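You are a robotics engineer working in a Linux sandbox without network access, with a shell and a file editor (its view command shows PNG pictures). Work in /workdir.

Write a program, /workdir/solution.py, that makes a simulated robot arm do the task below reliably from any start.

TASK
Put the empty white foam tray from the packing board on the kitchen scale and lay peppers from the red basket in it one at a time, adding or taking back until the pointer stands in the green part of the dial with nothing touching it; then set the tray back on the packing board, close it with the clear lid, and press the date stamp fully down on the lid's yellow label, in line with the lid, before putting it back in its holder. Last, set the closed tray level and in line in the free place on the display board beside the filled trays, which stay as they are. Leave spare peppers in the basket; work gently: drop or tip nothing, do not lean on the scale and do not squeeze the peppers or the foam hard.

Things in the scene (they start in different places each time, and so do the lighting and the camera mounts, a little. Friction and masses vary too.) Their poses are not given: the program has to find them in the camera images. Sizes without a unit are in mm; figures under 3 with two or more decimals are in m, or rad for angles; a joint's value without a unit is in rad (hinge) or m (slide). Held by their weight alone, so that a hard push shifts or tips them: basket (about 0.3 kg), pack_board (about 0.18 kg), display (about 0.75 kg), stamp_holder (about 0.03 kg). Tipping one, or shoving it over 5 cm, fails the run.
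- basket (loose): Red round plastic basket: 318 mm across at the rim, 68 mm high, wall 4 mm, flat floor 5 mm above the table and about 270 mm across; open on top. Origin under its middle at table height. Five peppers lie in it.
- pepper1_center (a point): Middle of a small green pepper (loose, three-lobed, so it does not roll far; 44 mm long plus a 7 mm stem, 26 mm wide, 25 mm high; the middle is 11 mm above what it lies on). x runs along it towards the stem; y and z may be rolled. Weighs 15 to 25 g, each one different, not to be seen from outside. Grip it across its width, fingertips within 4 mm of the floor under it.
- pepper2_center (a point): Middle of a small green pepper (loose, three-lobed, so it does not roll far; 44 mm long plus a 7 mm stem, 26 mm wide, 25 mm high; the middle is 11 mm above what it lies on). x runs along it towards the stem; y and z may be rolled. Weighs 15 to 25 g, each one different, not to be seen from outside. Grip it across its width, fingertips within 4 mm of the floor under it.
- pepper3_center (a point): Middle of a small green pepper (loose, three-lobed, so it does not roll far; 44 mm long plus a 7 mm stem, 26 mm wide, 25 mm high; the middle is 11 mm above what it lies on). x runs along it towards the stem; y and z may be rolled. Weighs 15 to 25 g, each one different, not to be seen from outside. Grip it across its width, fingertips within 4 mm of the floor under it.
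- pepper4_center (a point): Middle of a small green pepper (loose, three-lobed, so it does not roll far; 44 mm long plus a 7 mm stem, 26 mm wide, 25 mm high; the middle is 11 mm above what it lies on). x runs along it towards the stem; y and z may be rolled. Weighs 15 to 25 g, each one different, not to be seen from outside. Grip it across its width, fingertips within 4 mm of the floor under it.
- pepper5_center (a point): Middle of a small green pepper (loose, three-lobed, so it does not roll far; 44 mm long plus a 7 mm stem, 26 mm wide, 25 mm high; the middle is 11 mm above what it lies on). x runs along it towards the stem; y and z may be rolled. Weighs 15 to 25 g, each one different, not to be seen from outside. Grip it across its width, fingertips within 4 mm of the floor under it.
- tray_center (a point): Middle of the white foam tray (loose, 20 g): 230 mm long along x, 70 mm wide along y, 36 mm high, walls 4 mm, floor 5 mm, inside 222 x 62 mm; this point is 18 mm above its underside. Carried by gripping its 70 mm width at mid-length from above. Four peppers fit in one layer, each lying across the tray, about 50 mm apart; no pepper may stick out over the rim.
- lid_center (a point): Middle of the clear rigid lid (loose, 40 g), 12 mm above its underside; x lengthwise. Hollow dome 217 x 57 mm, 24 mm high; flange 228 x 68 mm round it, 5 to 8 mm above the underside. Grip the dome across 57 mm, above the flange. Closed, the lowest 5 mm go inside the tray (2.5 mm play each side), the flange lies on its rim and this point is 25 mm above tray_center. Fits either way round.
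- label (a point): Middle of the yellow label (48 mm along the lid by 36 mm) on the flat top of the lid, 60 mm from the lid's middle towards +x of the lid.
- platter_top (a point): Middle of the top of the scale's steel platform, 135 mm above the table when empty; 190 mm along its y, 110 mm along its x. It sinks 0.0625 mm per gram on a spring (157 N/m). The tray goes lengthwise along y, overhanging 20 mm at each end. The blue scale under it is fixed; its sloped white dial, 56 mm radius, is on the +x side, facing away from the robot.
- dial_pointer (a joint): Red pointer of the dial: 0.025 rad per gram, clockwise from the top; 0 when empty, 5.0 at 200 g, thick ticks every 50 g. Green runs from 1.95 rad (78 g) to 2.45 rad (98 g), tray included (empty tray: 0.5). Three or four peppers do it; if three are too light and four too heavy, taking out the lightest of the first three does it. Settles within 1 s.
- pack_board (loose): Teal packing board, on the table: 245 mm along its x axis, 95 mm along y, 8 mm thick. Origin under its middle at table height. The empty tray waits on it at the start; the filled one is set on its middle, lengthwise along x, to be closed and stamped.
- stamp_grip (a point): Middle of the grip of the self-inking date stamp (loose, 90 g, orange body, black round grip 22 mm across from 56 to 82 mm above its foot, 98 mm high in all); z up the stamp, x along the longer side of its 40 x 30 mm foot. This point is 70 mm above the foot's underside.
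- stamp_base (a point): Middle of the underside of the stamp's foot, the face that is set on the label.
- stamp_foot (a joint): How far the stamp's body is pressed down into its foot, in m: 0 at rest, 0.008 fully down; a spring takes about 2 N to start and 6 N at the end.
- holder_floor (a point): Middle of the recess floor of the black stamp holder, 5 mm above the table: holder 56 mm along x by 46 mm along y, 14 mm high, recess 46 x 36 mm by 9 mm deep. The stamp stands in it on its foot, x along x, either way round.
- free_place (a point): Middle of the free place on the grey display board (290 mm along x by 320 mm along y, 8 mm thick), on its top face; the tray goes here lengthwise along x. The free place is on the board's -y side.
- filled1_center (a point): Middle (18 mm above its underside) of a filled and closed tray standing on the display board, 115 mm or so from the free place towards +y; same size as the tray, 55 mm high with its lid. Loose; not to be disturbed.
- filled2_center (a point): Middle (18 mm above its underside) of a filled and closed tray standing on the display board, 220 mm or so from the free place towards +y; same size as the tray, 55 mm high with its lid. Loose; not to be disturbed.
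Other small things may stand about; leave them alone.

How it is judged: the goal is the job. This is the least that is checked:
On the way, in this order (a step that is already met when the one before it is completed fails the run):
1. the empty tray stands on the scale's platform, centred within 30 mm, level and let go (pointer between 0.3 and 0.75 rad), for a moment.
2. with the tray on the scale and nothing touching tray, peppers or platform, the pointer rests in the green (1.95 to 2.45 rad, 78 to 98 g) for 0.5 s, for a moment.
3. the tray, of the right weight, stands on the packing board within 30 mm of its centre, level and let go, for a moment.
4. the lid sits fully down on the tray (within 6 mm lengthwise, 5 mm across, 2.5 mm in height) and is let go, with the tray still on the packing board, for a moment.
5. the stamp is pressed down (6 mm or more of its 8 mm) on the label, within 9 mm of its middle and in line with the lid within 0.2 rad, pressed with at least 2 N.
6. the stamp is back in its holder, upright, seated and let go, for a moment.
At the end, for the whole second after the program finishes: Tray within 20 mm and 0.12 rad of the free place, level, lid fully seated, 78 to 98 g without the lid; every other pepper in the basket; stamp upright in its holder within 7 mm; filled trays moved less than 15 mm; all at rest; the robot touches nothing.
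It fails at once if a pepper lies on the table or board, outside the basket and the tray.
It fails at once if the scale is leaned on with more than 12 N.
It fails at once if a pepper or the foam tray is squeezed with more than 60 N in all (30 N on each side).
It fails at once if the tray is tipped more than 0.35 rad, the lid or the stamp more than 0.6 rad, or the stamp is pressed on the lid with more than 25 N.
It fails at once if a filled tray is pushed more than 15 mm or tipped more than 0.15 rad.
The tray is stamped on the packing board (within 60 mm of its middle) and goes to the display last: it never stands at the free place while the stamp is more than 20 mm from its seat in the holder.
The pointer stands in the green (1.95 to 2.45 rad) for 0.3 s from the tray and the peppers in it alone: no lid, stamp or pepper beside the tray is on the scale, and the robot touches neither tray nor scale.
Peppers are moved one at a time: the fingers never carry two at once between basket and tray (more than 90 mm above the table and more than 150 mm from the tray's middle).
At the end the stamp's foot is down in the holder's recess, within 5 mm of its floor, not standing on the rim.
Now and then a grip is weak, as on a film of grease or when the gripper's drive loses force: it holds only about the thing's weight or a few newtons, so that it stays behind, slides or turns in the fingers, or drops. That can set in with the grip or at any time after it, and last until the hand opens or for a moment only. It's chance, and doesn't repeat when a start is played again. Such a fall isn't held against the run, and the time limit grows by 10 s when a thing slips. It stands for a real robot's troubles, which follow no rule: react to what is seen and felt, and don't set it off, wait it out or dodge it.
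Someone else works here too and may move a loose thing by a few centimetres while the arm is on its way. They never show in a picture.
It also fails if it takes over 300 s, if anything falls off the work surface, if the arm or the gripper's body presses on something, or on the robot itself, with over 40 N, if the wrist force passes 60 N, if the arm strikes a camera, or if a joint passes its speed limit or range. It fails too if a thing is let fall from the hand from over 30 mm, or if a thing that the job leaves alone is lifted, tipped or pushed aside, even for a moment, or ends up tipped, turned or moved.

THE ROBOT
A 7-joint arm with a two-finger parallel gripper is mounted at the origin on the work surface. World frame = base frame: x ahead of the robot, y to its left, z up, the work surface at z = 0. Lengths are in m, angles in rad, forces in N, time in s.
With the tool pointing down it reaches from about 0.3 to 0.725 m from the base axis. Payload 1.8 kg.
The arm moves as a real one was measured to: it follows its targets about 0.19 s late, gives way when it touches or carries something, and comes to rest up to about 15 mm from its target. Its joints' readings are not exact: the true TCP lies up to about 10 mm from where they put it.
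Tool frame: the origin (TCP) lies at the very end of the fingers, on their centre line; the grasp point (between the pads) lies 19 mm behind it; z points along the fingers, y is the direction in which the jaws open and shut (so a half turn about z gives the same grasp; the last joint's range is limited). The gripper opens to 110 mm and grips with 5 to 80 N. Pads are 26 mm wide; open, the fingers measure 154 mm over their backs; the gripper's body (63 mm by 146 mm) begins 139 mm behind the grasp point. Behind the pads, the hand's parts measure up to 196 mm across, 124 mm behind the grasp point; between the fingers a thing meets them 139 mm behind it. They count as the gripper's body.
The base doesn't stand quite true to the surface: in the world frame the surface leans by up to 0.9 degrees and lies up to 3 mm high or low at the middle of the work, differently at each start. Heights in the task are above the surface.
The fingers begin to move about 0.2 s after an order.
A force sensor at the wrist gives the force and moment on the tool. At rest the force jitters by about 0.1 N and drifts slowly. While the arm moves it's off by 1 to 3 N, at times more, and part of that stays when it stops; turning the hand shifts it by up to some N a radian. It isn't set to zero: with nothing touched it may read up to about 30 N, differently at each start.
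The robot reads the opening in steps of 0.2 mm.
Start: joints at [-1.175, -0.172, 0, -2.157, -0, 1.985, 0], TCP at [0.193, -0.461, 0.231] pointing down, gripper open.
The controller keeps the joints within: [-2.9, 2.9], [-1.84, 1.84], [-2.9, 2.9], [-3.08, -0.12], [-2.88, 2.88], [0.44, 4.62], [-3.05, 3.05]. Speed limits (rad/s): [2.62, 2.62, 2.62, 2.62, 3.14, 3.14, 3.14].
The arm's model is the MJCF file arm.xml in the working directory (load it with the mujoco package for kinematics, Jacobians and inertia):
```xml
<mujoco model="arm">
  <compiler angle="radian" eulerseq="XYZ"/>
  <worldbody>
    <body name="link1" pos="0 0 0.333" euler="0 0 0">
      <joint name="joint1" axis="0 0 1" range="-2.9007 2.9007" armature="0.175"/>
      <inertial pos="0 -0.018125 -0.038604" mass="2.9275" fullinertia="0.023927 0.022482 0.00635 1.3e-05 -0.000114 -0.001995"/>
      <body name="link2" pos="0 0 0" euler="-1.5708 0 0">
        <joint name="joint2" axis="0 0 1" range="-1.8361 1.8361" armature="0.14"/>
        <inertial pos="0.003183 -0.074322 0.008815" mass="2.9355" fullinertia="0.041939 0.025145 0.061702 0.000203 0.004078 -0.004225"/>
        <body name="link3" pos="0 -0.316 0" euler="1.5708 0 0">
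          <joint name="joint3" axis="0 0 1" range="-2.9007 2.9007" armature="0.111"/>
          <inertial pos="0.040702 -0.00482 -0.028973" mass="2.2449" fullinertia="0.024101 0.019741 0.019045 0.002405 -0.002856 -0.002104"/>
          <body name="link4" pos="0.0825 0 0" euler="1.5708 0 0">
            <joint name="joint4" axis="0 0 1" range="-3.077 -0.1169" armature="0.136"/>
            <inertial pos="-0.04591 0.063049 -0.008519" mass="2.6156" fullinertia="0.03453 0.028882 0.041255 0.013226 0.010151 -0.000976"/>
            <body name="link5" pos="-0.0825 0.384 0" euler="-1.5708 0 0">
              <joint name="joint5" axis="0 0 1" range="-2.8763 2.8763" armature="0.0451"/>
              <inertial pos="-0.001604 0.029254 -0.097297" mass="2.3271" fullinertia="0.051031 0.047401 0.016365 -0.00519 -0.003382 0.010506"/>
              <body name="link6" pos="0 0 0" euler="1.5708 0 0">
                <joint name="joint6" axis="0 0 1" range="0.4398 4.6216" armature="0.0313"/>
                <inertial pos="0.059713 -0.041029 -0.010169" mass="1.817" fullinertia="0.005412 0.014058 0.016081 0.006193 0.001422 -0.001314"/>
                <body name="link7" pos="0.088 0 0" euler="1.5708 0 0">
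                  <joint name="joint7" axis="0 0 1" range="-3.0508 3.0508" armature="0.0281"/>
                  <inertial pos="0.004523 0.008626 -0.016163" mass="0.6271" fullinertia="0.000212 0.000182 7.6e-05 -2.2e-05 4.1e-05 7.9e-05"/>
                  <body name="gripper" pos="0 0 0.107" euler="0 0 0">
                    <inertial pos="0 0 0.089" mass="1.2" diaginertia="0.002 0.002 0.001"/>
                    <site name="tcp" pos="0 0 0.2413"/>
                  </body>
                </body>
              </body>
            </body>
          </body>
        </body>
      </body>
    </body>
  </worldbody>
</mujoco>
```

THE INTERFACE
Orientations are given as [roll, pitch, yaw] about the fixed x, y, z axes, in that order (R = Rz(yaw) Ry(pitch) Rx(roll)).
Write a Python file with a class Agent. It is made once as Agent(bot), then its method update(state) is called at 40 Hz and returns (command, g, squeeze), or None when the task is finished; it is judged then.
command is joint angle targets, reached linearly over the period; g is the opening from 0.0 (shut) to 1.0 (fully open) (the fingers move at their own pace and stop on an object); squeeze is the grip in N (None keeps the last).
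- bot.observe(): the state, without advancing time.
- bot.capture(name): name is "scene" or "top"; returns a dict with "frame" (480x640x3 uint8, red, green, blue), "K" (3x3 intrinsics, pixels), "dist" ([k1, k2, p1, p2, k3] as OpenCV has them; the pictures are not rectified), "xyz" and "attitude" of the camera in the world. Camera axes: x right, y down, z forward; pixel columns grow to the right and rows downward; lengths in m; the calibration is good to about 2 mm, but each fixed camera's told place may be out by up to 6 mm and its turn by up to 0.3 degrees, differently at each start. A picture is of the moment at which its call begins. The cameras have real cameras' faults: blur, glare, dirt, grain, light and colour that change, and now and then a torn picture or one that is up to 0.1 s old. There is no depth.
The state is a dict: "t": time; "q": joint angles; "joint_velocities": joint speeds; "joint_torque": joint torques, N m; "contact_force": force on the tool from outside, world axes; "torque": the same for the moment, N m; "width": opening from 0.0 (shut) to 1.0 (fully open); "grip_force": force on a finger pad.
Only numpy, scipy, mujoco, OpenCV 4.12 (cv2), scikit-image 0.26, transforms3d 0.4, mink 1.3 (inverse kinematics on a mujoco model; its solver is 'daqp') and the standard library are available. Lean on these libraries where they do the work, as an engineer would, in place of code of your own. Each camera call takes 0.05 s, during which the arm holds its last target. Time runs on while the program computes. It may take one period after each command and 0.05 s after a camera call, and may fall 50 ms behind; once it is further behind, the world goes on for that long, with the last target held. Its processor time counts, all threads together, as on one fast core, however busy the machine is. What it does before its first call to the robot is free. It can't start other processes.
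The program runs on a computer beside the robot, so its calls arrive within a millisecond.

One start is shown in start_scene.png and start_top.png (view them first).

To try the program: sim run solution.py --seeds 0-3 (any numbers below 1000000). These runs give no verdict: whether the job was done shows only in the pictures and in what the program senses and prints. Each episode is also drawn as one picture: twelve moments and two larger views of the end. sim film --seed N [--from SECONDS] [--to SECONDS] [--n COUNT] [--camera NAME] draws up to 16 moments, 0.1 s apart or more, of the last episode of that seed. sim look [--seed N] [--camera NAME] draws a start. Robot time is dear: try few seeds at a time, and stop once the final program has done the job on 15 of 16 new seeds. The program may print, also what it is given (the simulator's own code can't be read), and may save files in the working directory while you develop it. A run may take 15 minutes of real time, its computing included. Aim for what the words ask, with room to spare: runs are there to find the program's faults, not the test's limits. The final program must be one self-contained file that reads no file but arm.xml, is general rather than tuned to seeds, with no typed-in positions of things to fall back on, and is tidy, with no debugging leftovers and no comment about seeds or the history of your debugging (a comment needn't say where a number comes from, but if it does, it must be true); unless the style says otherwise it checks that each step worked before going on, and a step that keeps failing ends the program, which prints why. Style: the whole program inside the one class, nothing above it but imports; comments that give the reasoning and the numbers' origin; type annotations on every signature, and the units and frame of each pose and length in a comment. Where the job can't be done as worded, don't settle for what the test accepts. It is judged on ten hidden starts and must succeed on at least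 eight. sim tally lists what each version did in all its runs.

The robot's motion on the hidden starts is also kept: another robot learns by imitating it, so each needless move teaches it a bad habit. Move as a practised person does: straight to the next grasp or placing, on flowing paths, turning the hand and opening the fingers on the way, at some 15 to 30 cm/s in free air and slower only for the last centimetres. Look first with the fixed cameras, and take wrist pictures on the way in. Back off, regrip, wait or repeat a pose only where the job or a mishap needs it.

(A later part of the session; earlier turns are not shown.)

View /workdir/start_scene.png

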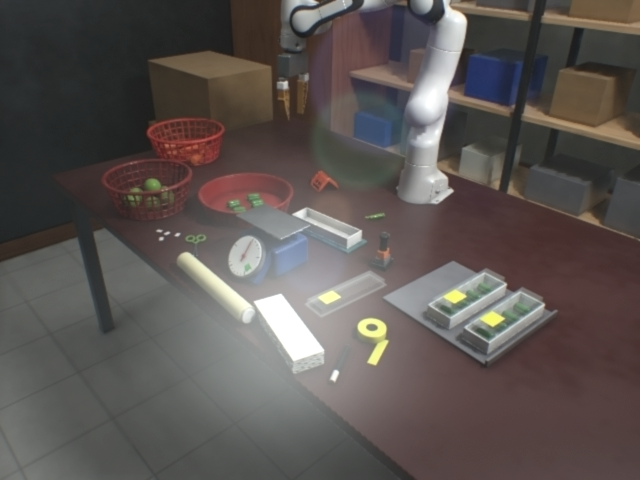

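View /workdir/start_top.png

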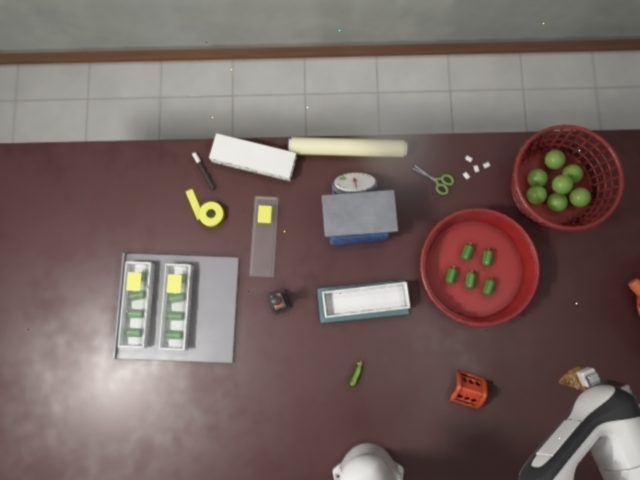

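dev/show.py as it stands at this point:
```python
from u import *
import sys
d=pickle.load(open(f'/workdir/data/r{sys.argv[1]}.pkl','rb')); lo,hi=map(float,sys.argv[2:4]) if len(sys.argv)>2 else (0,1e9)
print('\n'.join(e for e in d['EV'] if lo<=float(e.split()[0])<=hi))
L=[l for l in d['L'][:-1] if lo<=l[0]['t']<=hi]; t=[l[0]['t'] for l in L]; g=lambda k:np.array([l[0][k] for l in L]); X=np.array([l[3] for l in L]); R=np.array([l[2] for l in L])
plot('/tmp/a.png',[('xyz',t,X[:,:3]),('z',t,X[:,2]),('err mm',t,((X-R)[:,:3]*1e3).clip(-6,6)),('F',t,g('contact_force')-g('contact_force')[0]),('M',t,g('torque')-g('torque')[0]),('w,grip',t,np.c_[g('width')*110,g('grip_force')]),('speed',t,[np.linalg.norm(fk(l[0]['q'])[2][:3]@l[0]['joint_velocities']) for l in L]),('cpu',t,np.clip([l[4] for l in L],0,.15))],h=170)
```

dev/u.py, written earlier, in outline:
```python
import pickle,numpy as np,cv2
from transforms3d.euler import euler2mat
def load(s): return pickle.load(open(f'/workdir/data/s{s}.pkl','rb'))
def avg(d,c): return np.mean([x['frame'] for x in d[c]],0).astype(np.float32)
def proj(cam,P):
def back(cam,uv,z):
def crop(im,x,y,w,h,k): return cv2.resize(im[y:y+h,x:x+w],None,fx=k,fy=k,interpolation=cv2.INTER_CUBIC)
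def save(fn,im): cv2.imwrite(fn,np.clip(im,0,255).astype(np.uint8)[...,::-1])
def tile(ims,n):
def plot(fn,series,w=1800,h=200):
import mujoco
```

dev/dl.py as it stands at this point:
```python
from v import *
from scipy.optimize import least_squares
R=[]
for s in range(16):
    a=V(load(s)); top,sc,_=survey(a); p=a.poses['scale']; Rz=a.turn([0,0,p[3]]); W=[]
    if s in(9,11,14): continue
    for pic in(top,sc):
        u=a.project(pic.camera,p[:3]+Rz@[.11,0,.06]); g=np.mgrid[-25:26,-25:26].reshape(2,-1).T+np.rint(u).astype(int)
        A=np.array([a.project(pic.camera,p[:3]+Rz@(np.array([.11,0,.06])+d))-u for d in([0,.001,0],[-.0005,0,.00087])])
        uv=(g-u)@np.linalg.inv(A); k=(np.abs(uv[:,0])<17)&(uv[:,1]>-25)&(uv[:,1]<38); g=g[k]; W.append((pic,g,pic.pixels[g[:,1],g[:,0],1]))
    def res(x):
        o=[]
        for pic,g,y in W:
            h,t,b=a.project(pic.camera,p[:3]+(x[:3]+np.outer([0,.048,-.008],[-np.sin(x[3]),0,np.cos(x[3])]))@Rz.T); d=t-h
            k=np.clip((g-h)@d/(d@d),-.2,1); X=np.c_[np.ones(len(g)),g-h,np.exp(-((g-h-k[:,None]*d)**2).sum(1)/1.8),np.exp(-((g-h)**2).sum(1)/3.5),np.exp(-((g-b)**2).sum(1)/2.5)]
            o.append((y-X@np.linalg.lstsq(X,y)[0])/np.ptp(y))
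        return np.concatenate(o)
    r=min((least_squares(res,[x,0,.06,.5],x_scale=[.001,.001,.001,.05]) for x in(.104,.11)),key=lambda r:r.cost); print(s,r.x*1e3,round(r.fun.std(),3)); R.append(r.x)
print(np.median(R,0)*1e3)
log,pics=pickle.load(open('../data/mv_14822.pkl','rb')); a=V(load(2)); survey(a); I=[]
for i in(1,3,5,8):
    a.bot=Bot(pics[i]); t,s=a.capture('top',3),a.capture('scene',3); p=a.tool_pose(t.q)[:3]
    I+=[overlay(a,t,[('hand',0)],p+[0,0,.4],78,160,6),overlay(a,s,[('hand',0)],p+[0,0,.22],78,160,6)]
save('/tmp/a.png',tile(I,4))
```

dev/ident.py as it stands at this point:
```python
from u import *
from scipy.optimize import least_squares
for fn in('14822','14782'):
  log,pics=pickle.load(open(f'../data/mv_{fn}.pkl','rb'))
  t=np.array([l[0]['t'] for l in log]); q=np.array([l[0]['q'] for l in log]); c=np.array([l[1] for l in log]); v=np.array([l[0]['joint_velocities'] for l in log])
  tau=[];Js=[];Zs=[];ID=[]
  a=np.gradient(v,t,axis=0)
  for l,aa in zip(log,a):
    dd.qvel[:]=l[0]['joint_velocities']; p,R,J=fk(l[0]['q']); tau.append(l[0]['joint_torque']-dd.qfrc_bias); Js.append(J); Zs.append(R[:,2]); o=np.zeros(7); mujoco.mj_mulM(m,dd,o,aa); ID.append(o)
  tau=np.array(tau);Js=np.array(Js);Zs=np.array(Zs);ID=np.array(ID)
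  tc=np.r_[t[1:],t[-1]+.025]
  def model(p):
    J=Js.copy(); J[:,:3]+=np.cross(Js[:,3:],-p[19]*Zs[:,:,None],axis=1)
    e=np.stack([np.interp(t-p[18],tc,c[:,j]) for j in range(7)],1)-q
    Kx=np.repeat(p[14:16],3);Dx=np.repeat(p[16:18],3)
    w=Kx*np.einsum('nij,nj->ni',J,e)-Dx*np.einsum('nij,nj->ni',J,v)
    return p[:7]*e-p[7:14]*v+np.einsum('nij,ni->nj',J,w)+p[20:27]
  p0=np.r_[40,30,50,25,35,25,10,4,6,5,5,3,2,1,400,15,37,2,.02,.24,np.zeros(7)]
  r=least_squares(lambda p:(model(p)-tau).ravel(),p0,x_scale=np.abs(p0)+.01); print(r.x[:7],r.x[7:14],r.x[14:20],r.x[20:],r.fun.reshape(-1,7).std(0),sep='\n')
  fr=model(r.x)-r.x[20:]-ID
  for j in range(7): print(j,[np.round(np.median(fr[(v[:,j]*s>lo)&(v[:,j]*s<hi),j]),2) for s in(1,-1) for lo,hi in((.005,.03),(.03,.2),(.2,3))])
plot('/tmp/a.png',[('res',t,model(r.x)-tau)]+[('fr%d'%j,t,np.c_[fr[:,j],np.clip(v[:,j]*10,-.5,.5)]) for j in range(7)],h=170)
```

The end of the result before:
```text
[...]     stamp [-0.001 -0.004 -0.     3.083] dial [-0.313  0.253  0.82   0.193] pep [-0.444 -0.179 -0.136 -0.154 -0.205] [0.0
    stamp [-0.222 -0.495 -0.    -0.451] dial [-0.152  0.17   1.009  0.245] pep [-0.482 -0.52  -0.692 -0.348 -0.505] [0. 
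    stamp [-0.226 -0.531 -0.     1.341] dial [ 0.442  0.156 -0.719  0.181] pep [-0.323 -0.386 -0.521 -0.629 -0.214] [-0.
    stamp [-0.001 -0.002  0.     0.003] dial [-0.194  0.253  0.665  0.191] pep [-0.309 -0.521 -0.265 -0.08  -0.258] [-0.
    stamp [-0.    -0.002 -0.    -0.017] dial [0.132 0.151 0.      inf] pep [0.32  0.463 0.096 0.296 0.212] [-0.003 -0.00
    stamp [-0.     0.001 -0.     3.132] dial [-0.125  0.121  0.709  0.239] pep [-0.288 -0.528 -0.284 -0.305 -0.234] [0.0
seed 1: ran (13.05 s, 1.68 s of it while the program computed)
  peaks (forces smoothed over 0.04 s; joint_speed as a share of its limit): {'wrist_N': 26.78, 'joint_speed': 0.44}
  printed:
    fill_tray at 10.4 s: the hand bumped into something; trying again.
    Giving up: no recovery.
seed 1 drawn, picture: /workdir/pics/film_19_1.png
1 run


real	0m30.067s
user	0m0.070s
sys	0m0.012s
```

```bash
cd /workdir/dev; python show.py 1; sim film --seed 1 --from 6.5 --to 11 --n 12 --camera scene
```

View /tmp/a.png

View /workdir/pics/film_19_1.png

```text
4.6 fit hand top+scene [0.   0.   0.02 0.01] 0.69
4.6 fit display top+scene [-1.25 -3.1  -0.    0.52] 0.88
4.6 fit scale top+scene [-0.61 -3.25 -0.02  0.13] 0.85
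4.6 fit basket top+scene [-0.35 -3.01 -0.02 -0.49] 0.87
4.6 fit lid top+scene [-0.28 -2.69  0.02  0.5 ] 0.85
4.6 fit tray top+scene [-0.4  -2.87 -0.    0.09] 0.77
4.6 fit board top+scene [-0.61 -2.69 -0.   -3.47] 0.84
6.0 fit hand top+scene [ 0.    0.01 -0.03 -0.01] 0.72
6.0 GRIP tray 68.57 15.0 [-0.14  0.   -8.34  0.  ]
picture: /workdir/dev/pics/part_0_1.png
```

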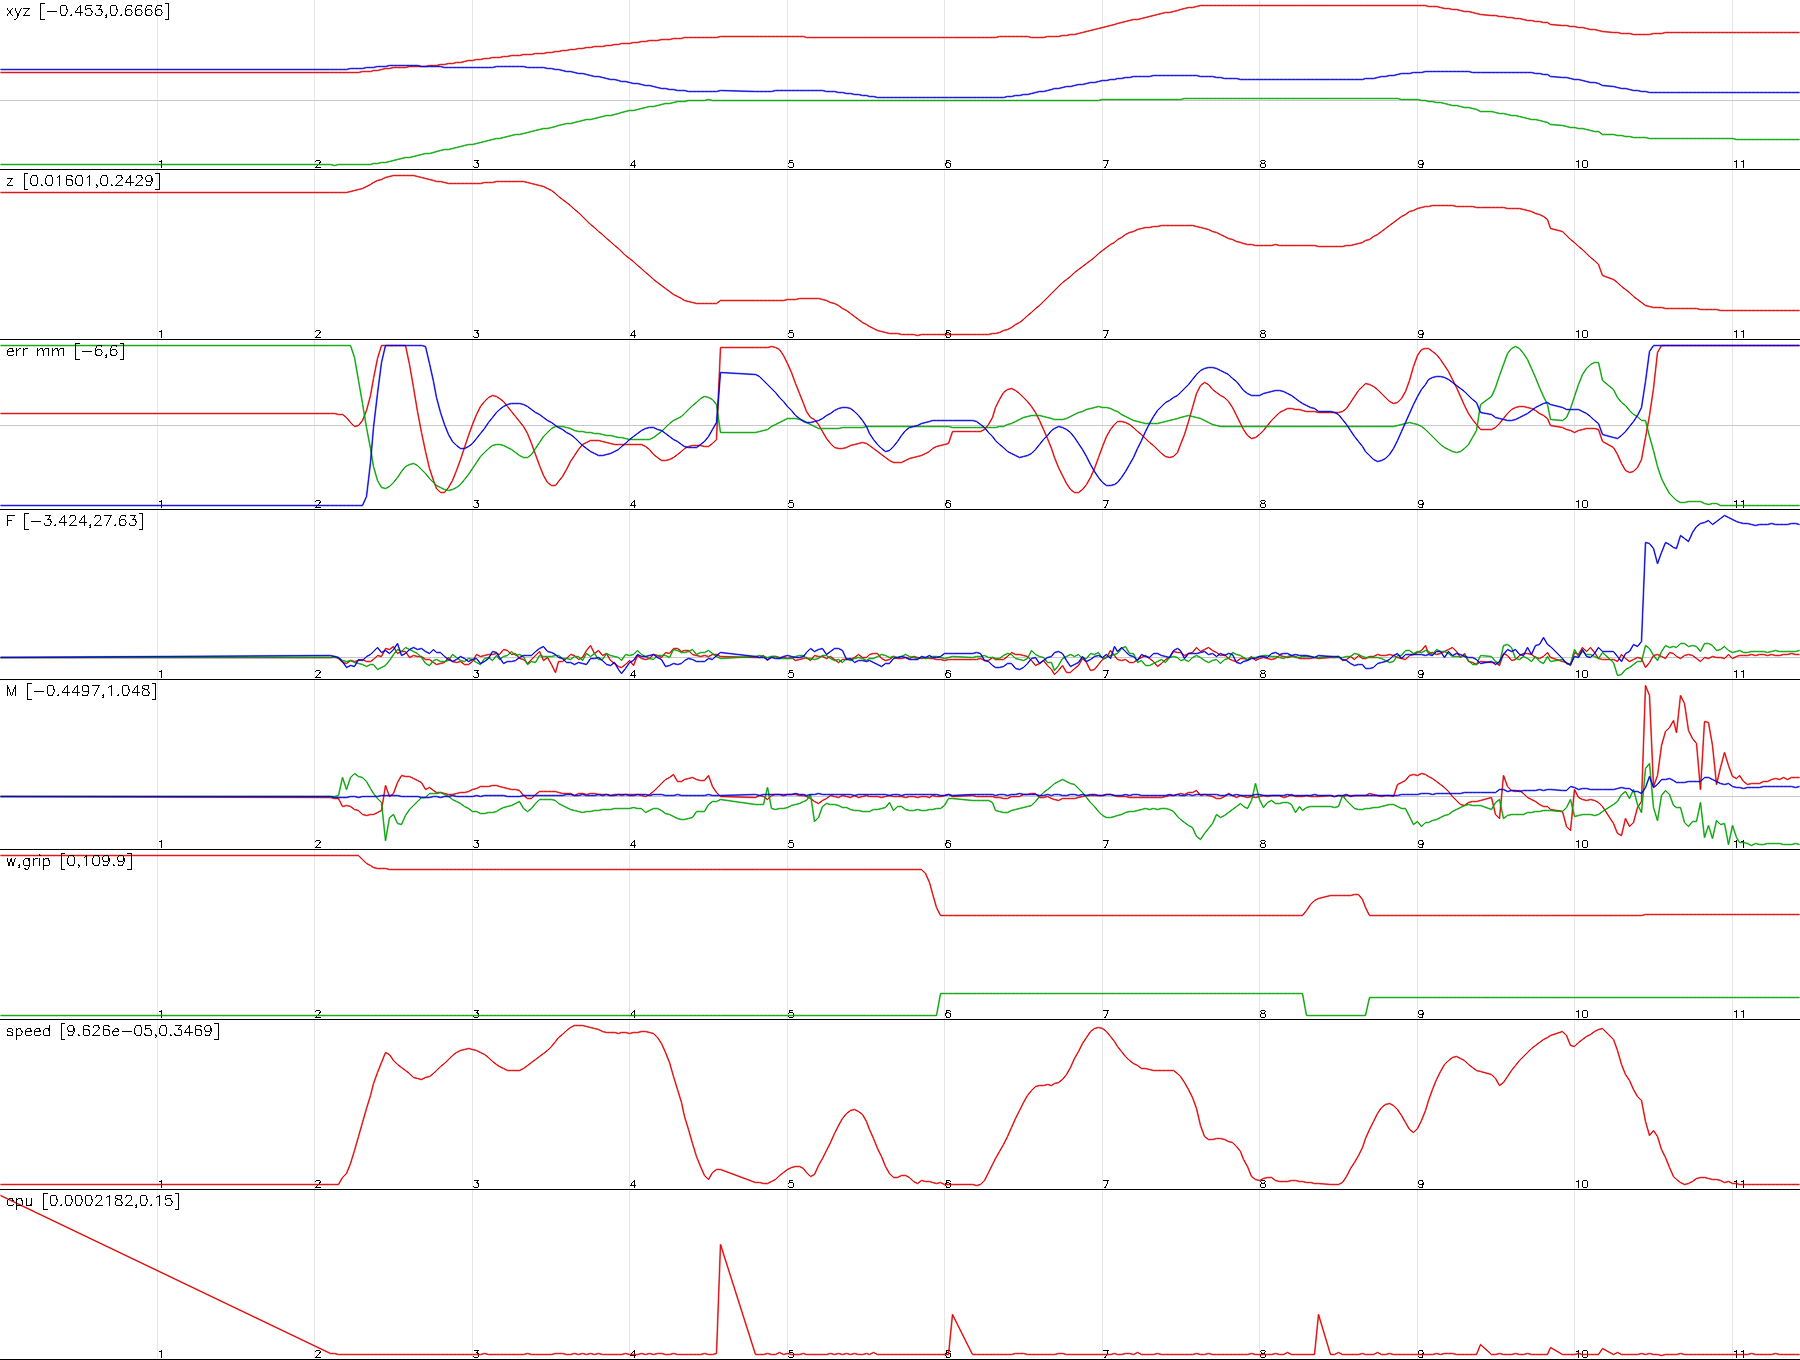

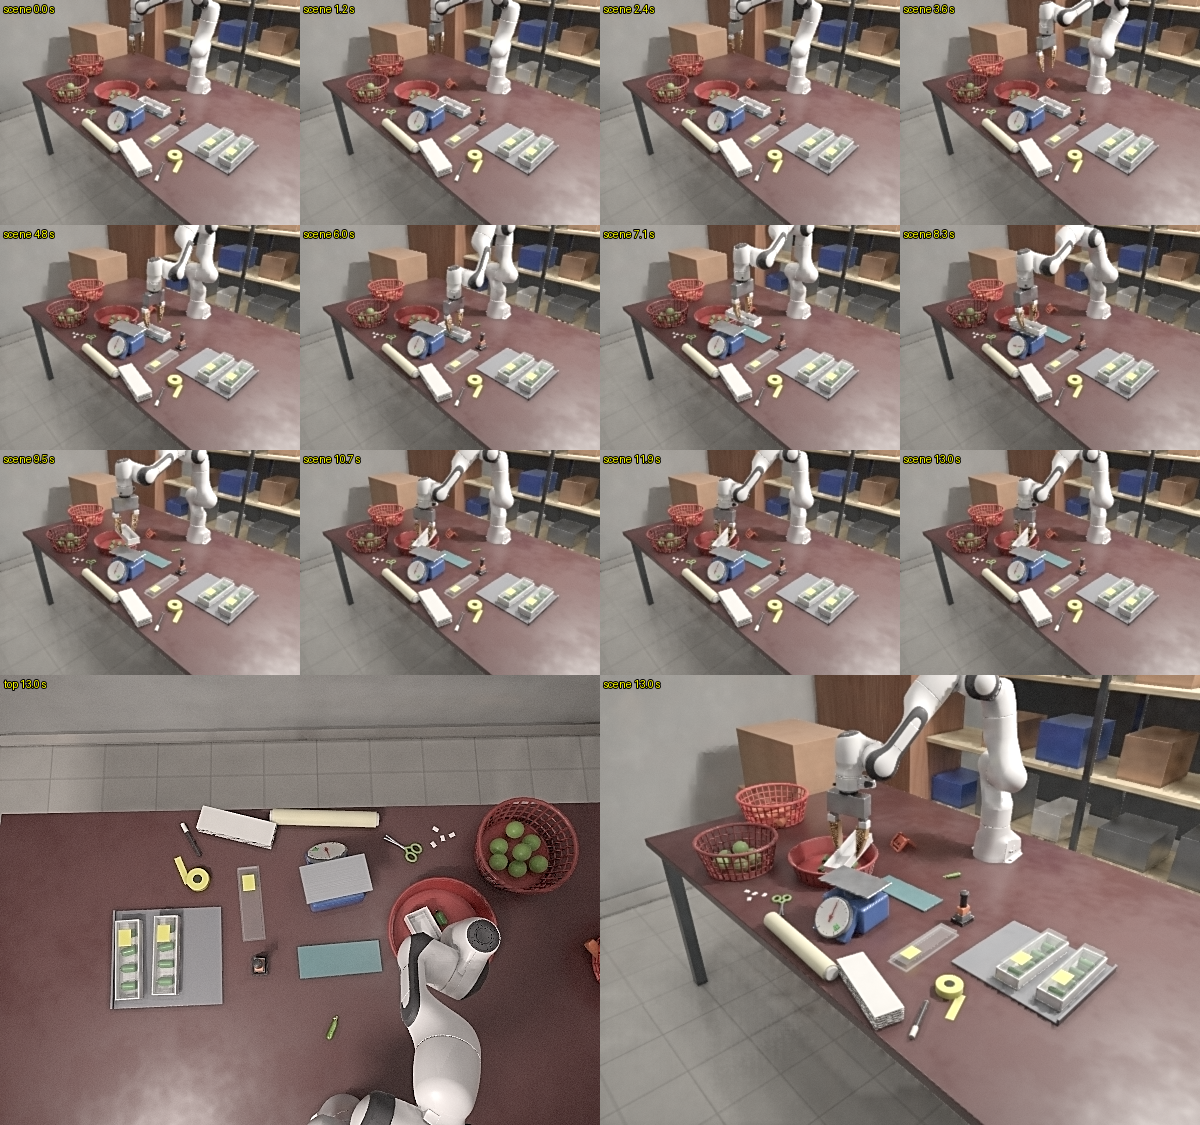

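```bash
cd /workdir/dev; export OMP_NUM_THREADS=1; cat > ident3.py <<'E'
from u import *
from scipy.optimize import least_squares
from scipy.signal import lfilter
import sys
logs=[[(l[0],l[1]) for l in pickle.load(open('../data/mv_14822.pkl','rb'))[0]],[(l[0],l[1][0]) for l in pickle.load(open('../data/r1.pkl','rb'))['L'][1:-1] if l[0]['t']<10.3]]
S=[]
for log in logs:
  t=np.array([l[0]['t'] for l in log]); q=np.array([l[0]['q'] for l in log]); c=np.array([l[1] for l in log]); v=np.array([l[0]['joint_velocities'] for l in log])
  tau=[];Js=[];ID=[]; a=np.gradient(v,t,axis=0)
  for l,aa in zip(log,a):
    dd.qvel[:]=l[0]['joint_velocities']; p,R,J=fk(l[0]['q']); b=dd.qfrc_bias.copy(); tau.append(l[0]['joint_torque']-b); Js.append(J); o=np.zeros(7); mujoco.mj_mulM(m,dd,o,aa); dd.qvel[:]=0; fk(l[0]['q']); ID.append(np.r_[o,b-dd.qfrc_bias])
  te=np.r_[t[1:],t[-1]+.025]; tk=np.c_[te-.02499,te].ravel(); ck=np.stack([np.vstack([c[:1],c[:-1]]),c],1).reshape(-1,7); tf=np.arange(t[0]-.3,t[-1]+.1,.0025)
  S.append((t,q,v,np.array(tau),np.array(Js),np.array(ID),tf,np.stack([np.interp(tf,tk,x) for x in ck.T],1)))
def res(p):
  out=[]
  for k,(t,q,v,tau,J,ID,tf,cf) in enumerate(S):
    al=np.exp(-.0025/abs(p[19])); c=lfilter([1-al],[1,-al],cf-cf[0],axis=0)+cf[0]
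    e=np.stack([np.interp(t-p[18],tf,x) for x in c.T],1)-q
    w=np.repeat(p[14:16],3)*np.einsum('nij,nj->ni',J,e)-np.repeat(p[16:18],3)*np.einsum('nij,nj->ni',J,v)
    T=p[:7]*e-p[7:14]*v+np.einsum('nij,ni->nj',J,w)-p[34]*ID[:,7:]; o=p[38+13*k:51+13*k]
    a=T-tau+o[:7]+np.einsum('nij,i->nj',J,o[7:])
    b=(T-ID[:,:7]-p[20:27]*np.sign(v)-p[27:34]-np.einsum('nij,i->nj',J[:,:3],p[35:38]))*(np.abs(v)>.01)
    out.append(np.c_[a,b])
  return np.vstack(out).ravel()
p0=np.r_[40,30,50,25,35,25,10,4,6,5,5,3,2,1,400,15,37,2,.03,.03,np.ones(7),np.zeros(37)]
r=least_squares(res,p0,x_scale=np.abs(p0)+.01,loss='soft_l1',f_scale=.1); x=r.x; print(x[:7],x[7:14],x[14:20],x[20:27],x[27:34],x[34:38],r.fun.reshape(-1,14).std(0),sep='\n')
R=r.fun.reshape(-1,14); t=np.arange(len(R))*.025; Q=np.vstack([s[1] for s in S])
plot('/tmp/a.png',[('res',t,R[:,:7])]+[('fr%d'%j,t,np.c_[R[:,7+j],(Q[:,j]-Q[:,j].mean())*.3]) for j in range(7)],h=130)
E
python ident3.py
```

View /tmp/a.png

```text
[50.164 52.485 47.394 16.206 24.664 22.46  15.978]
[7.893 9.439 0.65  4.164 0.851 2.226 2.085]
[195.031   4.691  17.46    0.807   0.043   0.009]
[0.901 0.927 0.639 0.626 0.916 0.785 0.312]
[-0.109 -0.76  -0.303  0.445  0.03   0.091 -0.004]
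[ 1.323 -0.822  0.633 -0.758]
[0.335 0.392 0.331 0.467 0.173 0.291 0.095 0.277 0.284 0.149 0.341 0.102 0.259 0.065]
```

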